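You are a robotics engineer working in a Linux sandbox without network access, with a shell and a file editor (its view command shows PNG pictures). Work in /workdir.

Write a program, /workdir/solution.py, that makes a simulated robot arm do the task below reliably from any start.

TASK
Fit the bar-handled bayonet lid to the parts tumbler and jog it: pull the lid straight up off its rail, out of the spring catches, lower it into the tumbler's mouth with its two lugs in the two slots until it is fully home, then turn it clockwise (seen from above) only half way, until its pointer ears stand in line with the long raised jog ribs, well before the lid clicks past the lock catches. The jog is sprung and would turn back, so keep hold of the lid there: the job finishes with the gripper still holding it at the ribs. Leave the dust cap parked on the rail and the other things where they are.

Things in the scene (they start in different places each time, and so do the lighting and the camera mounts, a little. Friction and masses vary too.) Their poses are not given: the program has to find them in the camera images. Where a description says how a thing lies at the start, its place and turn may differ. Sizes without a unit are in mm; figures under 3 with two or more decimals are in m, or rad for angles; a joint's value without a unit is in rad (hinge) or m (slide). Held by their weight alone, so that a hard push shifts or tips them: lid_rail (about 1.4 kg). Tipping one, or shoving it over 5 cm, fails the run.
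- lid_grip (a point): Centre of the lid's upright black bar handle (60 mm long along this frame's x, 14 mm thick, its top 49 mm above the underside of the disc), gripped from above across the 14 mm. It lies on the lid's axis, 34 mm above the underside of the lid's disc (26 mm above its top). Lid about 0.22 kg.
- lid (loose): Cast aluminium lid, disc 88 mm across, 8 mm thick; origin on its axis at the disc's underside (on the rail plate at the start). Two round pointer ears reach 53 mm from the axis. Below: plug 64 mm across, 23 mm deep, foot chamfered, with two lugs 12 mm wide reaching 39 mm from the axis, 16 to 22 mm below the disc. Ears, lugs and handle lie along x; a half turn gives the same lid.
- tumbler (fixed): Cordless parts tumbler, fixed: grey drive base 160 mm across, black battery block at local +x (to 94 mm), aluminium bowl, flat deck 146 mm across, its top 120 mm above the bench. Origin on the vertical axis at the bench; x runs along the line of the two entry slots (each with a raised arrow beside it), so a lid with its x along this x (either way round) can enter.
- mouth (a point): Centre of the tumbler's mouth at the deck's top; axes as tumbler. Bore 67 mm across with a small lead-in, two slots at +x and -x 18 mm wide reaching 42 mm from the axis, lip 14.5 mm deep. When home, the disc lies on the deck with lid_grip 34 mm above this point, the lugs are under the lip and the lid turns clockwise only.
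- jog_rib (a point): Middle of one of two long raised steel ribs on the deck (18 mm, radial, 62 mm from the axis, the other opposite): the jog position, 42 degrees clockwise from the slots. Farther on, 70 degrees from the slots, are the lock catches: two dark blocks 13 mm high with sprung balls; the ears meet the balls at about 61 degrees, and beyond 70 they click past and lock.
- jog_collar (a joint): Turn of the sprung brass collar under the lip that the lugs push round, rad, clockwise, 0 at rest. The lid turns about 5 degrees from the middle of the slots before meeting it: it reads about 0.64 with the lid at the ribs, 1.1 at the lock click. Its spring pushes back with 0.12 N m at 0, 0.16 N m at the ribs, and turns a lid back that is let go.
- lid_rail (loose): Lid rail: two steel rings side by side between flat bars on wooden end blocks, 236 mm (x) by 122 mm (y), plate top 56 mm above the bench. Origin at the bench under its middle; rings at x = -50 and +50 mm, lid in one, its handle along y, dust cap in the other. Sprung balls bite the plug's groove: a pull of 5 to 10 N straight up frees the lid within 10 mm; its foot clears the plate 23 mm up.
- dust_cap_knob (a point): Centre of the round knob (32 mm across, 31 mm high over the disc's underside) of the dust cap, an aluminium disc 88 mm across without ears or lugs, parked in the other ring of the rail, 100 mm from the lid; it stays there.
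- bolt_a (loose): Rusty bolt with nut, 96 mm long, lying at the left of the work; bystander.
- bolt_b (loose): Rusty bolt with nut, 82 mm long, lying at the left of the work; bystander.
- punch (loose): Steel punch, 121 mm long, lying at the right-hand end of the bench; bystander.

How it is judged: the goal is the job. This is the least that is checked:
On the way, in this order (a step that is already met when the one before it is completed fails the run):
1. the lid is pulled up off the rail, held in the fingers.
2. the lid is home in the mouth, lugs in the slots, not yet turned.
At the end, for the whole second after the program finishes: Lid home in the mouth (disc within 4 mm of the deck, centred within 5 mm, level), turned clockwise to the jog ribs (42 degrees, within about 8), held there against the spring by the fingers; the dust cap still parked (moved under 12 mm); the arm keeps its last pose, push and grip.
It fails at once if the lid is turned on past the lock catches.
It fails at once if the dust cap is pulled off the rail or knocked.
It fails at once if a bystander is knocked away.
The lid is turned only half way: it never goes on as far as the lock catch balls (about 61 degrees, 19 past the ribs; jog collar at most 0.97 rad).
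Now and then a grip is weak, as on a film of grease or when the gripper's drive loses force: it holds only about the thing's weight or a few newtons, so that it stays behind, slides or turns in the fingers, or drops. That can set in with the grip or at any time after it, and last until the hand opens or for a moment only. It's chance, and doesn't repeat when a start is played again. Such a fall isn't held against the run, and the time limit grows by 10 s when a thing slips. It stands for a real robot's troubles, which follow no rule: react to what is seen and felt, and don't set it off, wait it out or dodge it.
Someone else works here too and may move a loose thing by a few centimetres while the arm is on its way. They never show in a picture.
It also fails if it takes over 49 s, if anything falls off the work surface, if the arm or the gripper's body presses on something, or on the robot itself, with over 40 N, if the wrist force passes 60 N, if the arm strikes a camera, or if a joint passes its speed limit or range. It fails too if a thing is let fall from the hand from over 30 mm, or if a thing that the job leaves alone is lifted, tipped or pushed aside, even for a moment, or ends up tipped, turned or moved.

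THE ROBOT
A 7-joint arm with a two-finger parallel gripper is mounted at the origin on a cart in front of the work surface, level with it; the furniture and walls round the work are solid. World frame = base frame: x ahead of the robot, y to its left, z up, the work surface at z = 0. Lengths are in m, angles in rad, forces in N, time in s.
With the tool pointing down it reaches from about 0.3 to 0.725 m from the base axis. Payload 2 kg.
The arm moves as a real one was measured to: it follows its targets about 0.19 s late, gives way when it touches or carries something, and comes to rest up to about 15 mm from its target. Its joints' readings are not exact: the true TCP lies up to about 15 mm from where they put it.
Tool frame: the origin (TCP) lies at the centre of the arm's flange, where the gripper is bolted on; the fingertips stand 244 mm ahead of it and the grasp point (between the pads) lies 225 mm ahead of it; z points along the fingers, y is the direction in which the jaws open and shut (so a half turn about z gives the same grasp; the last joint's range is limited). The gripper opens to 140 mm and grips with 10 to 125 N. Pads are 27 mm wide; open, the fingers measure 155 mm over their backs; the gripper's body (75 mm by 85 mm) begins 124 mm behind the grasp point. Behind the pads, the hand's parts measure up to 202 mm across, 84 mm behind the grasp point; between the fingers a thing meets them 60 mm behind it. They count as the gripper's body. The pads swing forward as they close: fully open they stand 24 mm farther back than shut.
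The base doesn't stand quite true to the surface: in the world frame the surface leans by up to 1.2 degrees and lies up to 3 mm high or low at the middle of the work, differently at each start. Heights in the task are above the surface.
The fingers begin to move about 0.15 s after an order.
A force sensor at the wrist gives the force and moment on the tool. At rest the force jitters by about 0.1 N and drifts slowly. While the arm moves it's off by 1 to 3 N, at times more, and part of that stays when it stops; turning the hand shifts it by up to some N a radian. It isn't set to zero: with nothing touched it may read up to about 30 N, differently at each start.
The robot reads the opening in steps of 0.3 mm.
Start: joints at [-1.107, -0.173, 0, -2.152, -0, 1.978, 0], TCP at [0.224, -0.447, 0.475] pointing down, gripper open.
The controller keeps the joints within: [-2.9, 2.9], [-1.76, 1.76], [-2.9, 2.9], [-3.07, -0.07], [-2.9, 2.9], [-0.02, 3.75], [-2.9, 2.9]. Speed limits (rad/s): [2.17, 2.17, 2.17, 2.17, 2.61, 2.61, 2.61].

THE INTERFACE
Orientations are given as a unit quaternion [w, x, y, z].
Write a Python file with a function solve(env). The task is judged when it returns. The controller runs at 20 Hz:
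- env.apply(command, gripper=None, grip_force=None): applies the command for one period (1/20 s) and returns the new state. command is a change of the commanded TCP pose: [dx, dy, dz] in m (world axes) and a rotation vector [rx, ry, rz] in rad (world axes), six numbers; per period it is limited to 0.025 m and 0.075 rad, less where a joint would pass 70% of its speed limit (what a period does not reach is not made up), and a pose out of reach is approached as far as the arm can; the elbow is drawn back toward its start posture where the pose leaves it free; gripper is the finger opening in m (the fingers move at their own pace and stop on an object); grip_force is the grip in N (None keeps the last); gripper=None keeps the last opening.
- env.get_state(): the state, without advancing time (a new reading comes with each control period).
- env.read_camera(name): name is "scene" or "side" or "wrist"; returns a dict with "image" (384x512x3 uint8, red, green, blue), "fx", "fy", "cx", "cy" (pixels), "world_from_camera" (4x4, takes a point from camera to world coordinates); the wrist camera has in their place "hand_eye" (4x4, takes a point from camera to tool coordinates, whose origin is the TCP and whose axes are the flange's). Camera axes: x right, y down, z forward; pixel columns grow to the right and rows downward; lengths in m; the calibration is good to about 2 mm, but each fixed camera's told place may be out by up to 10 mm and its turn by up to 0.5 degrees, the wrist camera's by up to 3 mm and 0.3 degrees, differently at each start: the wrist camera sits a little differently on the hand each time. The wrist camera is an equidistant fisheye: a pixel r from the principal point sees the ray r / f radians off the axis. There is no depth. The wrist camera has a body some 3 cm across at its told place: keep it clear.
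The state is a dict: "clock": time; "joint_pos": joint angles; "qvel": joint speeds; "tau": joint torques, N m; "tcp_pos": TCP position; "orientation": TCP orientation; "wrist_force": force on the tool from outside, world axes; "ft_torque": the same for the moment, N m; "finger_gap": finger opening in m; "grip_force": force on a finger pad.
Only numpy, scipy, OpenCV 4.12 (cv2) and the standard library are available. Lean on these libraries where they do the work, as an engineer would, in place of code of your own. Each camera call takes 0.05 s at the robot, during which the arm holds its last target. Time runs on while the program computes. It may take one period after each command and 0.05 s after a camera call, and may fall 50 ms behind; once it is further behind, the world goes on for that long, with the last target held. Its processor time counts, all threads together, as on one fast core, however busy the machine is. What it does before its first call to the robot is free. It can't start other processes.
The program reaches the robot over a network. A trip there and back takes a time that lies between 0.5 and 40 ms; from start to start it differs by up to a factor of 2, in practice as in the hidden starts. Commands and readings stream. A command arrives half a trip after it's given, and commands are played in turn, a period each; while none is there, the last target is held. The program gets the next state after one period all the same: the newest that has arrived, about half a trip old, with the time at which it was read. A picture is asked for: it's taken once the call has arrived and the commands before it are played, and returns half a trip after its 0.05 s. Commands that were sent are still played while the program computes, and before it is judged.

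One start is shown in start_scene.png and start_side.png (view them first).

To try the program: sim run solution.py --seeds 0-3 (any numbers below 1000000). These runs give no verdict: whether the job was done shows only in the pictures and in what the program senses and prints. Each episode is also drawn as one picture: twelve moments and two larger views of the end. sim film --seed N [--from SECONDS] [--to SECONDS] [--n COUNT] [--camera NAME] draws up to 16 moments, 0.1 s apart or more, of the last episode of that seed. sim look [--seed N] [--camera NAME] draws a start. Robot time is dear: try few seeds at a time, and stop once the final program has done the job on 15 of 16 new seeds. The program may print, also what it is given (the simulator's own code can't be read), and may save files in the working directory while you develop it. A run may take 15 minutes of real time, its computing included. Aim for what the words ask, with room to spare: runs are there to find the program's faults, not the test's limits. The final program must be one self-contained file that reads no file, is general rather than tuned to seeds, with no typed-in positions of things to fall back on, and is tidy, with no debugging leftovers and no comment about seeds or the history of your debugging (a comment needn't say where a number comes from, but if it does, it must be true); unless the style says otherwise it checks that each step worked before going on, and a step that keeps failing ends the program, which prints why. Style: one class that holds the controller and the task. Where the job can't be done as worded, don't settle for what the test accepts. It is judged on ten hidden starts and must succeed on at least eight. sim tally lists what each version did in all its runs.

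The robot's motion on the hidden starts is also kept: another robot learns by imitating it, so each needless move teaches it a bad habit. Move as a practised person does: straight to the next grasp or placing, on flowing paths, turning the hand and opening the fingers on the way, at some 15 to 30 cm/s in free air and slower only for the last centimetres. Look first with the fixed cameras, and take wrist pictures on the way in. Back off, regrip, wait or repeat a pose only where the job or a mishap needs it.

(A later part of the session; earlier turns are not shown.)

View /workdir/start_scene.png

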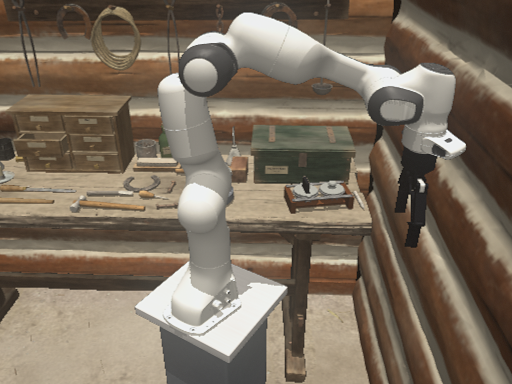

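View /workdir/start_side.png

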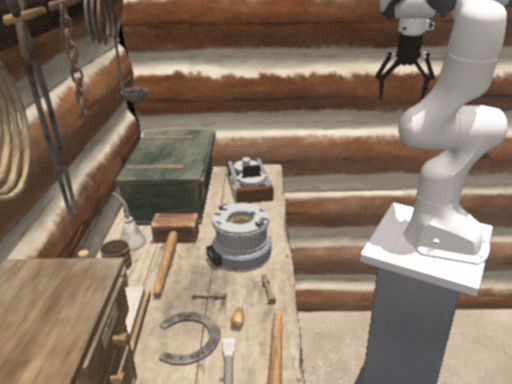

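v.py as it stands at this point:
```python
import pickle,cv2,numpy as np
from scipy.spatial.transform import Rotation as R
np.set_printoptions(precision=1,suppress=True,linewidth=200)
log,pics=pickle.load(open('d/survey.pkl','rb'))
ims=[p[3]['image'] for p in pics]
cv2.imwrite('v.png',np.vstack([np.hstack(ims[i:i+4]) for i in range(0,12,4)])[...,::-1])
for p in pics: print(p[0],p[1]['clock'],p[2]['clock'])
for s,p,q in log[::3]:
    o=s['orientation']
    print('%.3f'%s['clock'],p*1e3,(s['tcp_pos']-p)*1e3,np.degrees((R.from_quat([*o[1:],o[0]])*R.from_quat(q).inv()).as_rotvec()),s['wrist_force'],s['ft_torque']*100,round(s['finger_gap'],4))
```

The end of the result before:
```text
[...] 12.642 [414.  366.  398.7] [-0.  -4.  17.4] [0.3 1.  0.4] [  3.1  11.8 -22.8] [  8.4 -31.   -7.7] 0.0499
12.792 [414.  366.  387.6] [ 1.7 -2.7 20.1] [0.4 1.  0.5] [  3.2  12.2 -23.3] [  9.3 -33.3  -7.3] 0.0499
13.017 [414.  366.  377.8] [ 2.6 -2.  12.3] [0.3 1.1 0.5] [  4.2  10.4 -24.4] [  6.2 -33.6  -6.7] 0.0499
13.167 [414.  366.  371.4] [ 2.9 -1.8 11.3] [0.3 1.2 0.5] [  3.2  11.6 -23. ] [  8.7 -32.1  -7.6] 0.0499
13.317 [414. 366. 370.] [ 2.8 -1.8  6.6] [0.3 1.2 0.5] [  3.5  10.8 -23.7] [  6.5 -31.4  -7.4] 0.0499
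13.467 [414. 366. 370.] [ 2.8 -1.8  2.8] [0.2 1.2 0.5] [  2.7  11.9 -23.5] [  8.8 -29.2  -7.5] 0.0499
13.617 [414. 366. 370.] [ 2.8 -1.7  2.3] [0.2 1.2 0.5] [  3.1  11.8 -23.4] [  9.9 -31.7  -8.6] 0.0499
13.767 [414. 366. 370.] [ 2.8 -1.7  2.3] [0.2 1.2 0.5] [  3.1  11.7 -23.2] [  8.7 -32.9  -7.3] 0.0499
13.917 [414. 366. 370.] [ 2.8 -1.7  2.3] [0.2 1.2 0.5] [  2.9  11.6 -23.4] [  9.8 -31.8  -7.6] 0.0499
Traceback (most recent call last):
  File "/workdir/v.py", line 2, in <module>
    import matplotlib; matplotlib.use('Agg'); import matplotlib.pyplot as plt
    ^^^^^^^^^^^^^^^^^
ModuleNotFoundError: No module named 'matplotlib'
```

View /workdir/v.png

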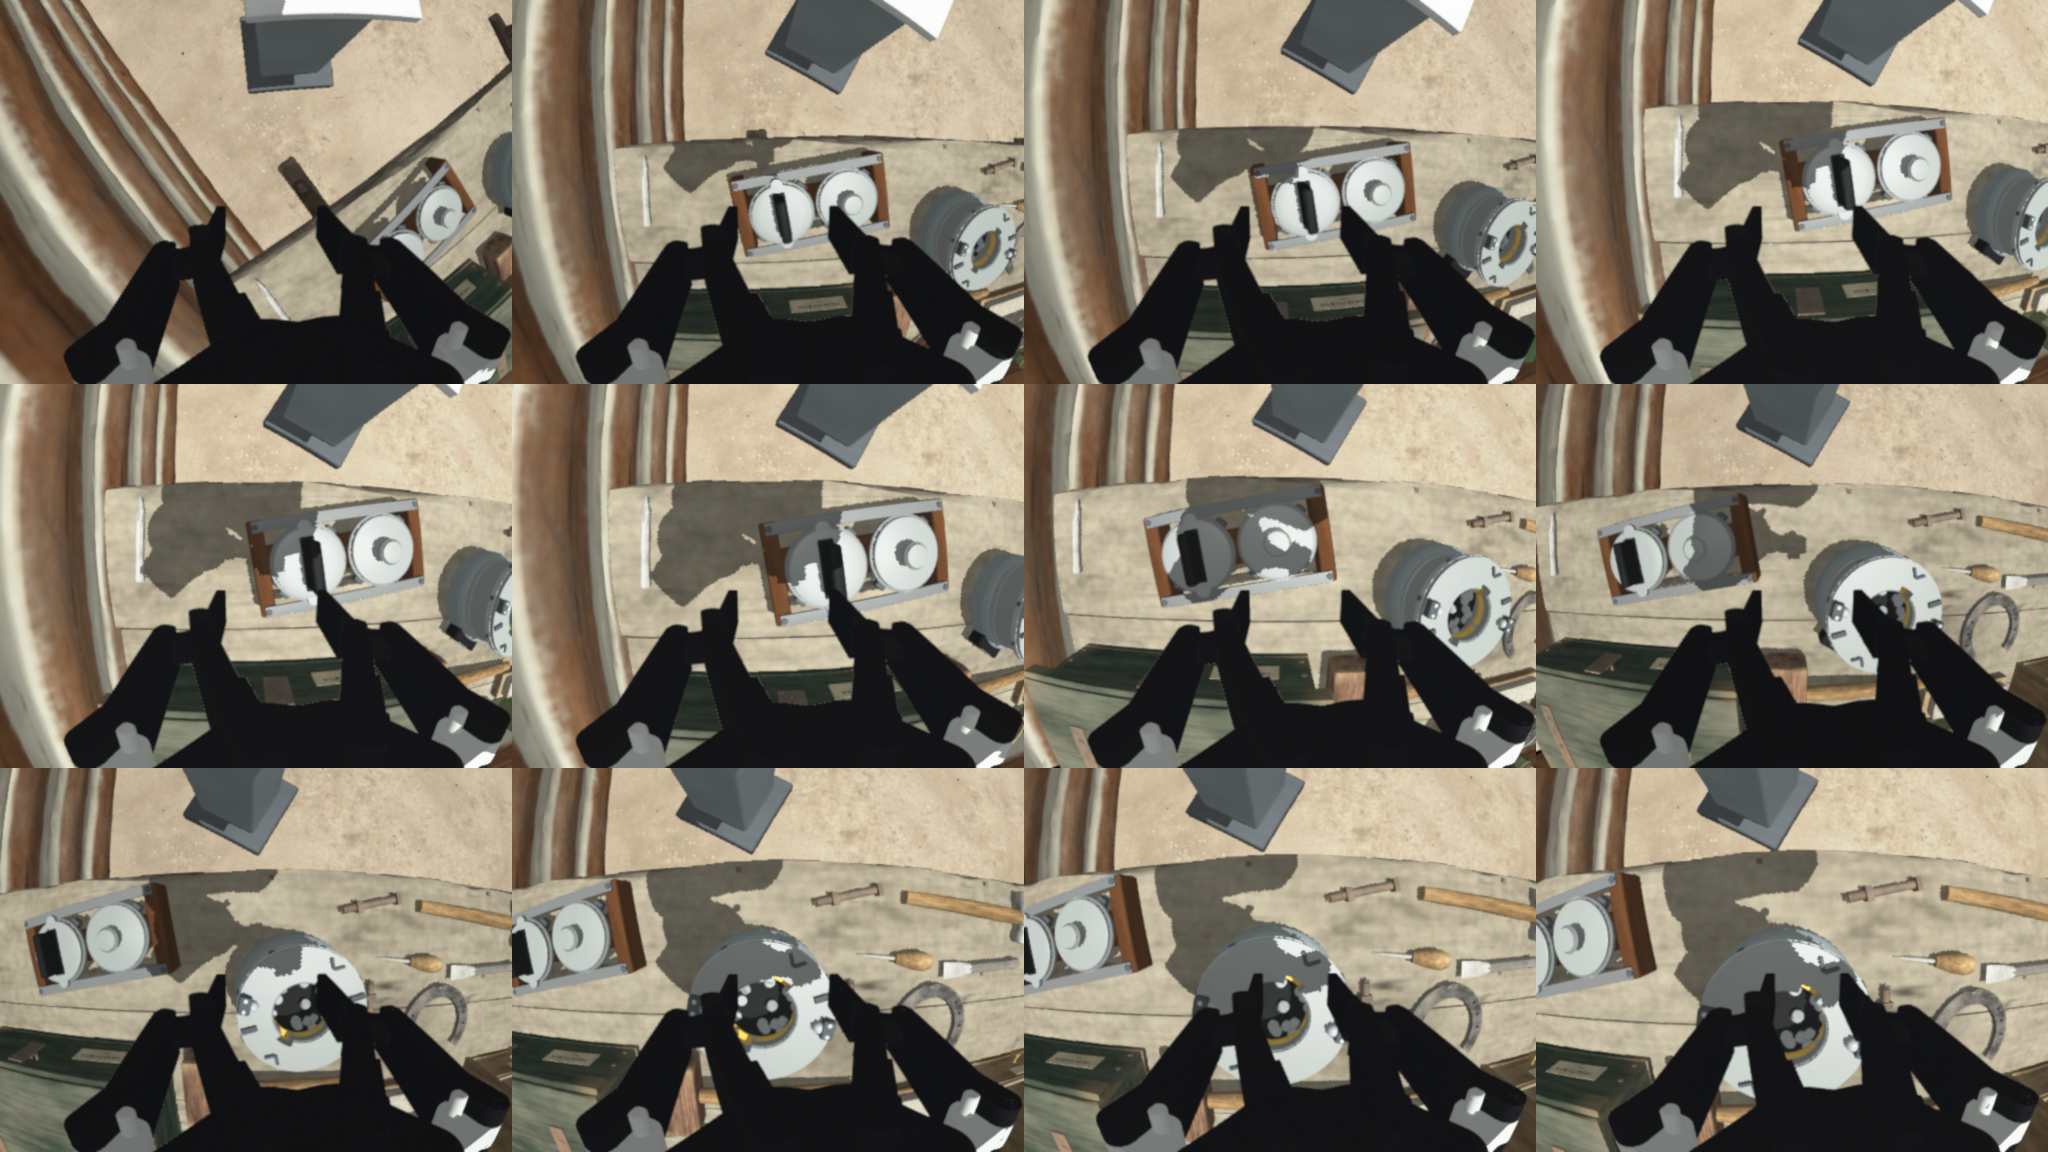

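```bash
cd /workdir; cat > v.py <<'E'
import pickle,cv2,numpy as np
log,pics=pickle.load(open('d/survey.pkl','rb'))
def crop(i,x,y,w=200): return cv2.resize(pics[i][3]['image'][y:y+w,x:x+w],(800,800),interpolation=cv2.INTER_CUBIC)
cv2.imwrite('v.png',np.vstack([np.hstack([crop(5,235,70),crop(6,312,120)]),np.hstack([crop(8,200,130),crop(11,170,140)])])[...,::-1])
E
python3 v.py
```

View /workdir/v.png

View /workdir/pics/film_13_0.png

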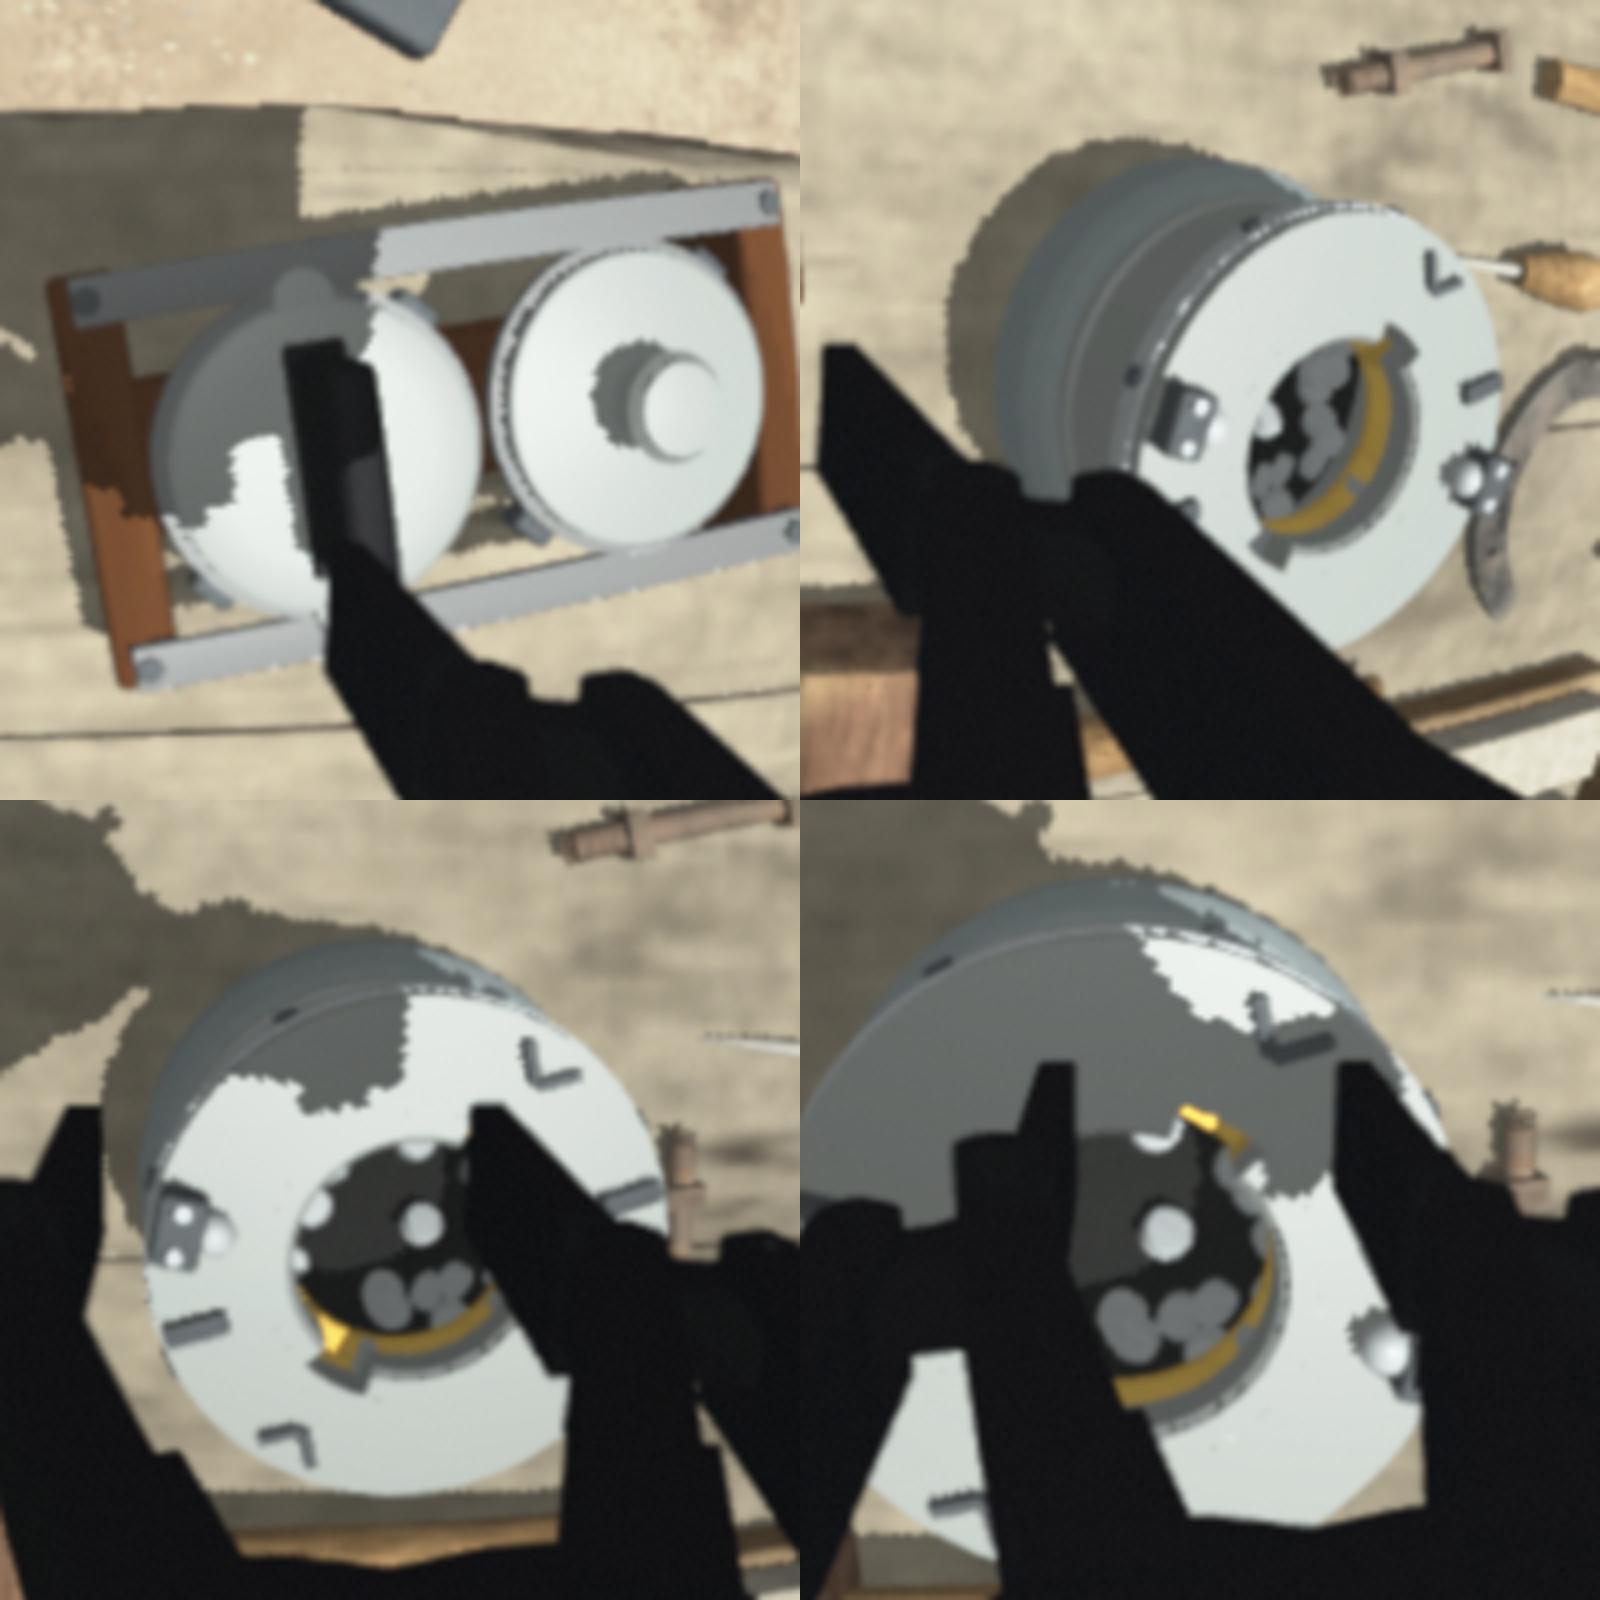

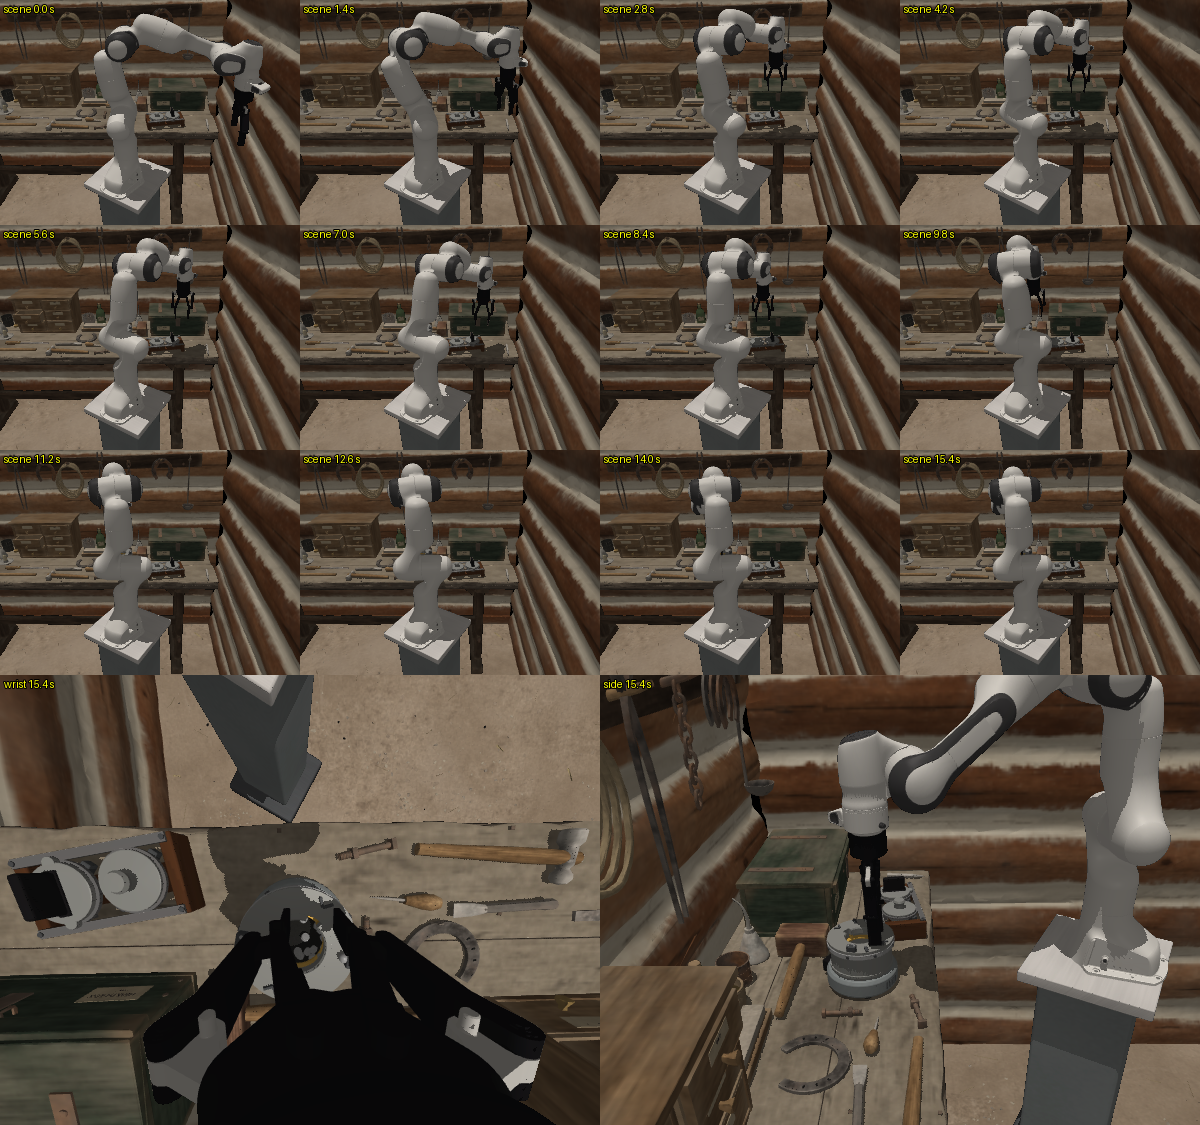

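```bash
cd /workdir; cat > g.py <<'E'
import pickle,cv2,numpy as np
from scipy.spatial.transform import Rotation as R
from scipy.optimize import least_squares
np.set_printoptions(precision=4,suppress=True,linewidth=200)
log,pics=pickle.load(open('d/survey.pkl','rb'))
def pose(s):
    T=np.eye(4);o=s['orientation'];T[:3,:3]=R.from_quat([*o[1:],o[0]]).as_matrix();T[:3,3]=s['tcp_pos'];return T
def proj(i,P):
    c=pics[i][3];T=np.linalg.inv(pose(pics[i][2])@c['hand_eye']);Q=P@T[:3,:3].T+T[:3,3]
    r=np.hypot(Q[...,0],Q[...,1]);k=np.arctan2(r,Q[...,2])/r
    return np.stack([c['fx']*k*Q[...,0]+c['cx'],c['fy']*k*Q[...,1]+c['cy']],-1)
def ray(i,uv):
    c=pics[i][3];T=pose(pics[i][2])@c['hand_eye'];a=(np.array(uv)-[c['cx'],c['cy']])/c['fx'];t=np.linalg.norm(a,axis=1)[:,None]
    return T[:3,3],np.hstack([a/t*np.sin(t),np.cos(t)])@T[:3,:3].T
def circ(i,pts,off,r):
    o,d=ray(i,(np.array(pts)+.5)/4-.5+off)
    def f(p):
        X=o+d*((p[2]-o[2])/d[:,2:]);return np.hypot(*(X[:,:2]-p[:2]).T)-r
    z=least_squares(f,[*(o+d.mean(0)*.3)[:2],.11]);print(z.x,z.fun*1e3);return z.x
def rect(i,c,yaw,half=.08,n=960):
    g=np.linspace(-half,half,n);X,Y=np.meshgrid(g,-g)
    P=np.stack([X,Y,0*X],-1)@R.from_euler('z',yaw).as_matrix().T+c
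    uv=proj(i,P).astype('f4');im=cv2.remap(pics[i][3]['image'],uv[...,0],uv[...,1],cv2.INTER_CUBIC)
    for k in range(-8,9):
        p=int(round((k*.01+half)/2/half*(n-1)));im[p,::4]=(255,0,0);im[::4,p]=(255,0,0)
    return im
if __name__=='__main__':
    c=circ(8,[(400,192),(520,210),(600,260),(660,370),(400,696),(300,680),(200,610),(150,520),(155,380),(230,265)],(200,130),.073)
    a=rect(8,c,np.radians(58));
    c6=circ(6,[(560,205),(690,300),(700,380),(570,630),(345,430),(400,310),(470,235)],(312,120),.073)
    b=rect(6,c6,np.radians(58))
    o,d=ray(5,[[235+630/4,70+395/4]]); l=circ(5,[(763,400),(640,545),(520,430),(560,290),(650,248),(730,490)],(235,70),.044)
    o,d=ray(3,[[1838-1536,181]]); l=o+d[0]*(.06-o[2])/d[0,2]
    cv2.imwrite('v.png',np.vstack([np.hstack([a,b]),np.hstack([rect(3,l,np.radians(39)),rect(1,l,np.radians(39))])])[...,::-1])
E
python3 g.py
```

View /workdir/v.png

```text
[0.4514 0.3722 0.1295] [ 0.331   0.0272  0.2036 -0.8284  0.7774  0.2399 -0.7197 -0.3376 -0.1442  0.4188]
[0.4669 0.044  0.4224] [0. 0. 0. 0. 0. 0. 0.]
[0.5002 0.1196 0.0591] [-0.6621  1.1516 -0.8242 -0.1982  0.8508 -0.3943]
```

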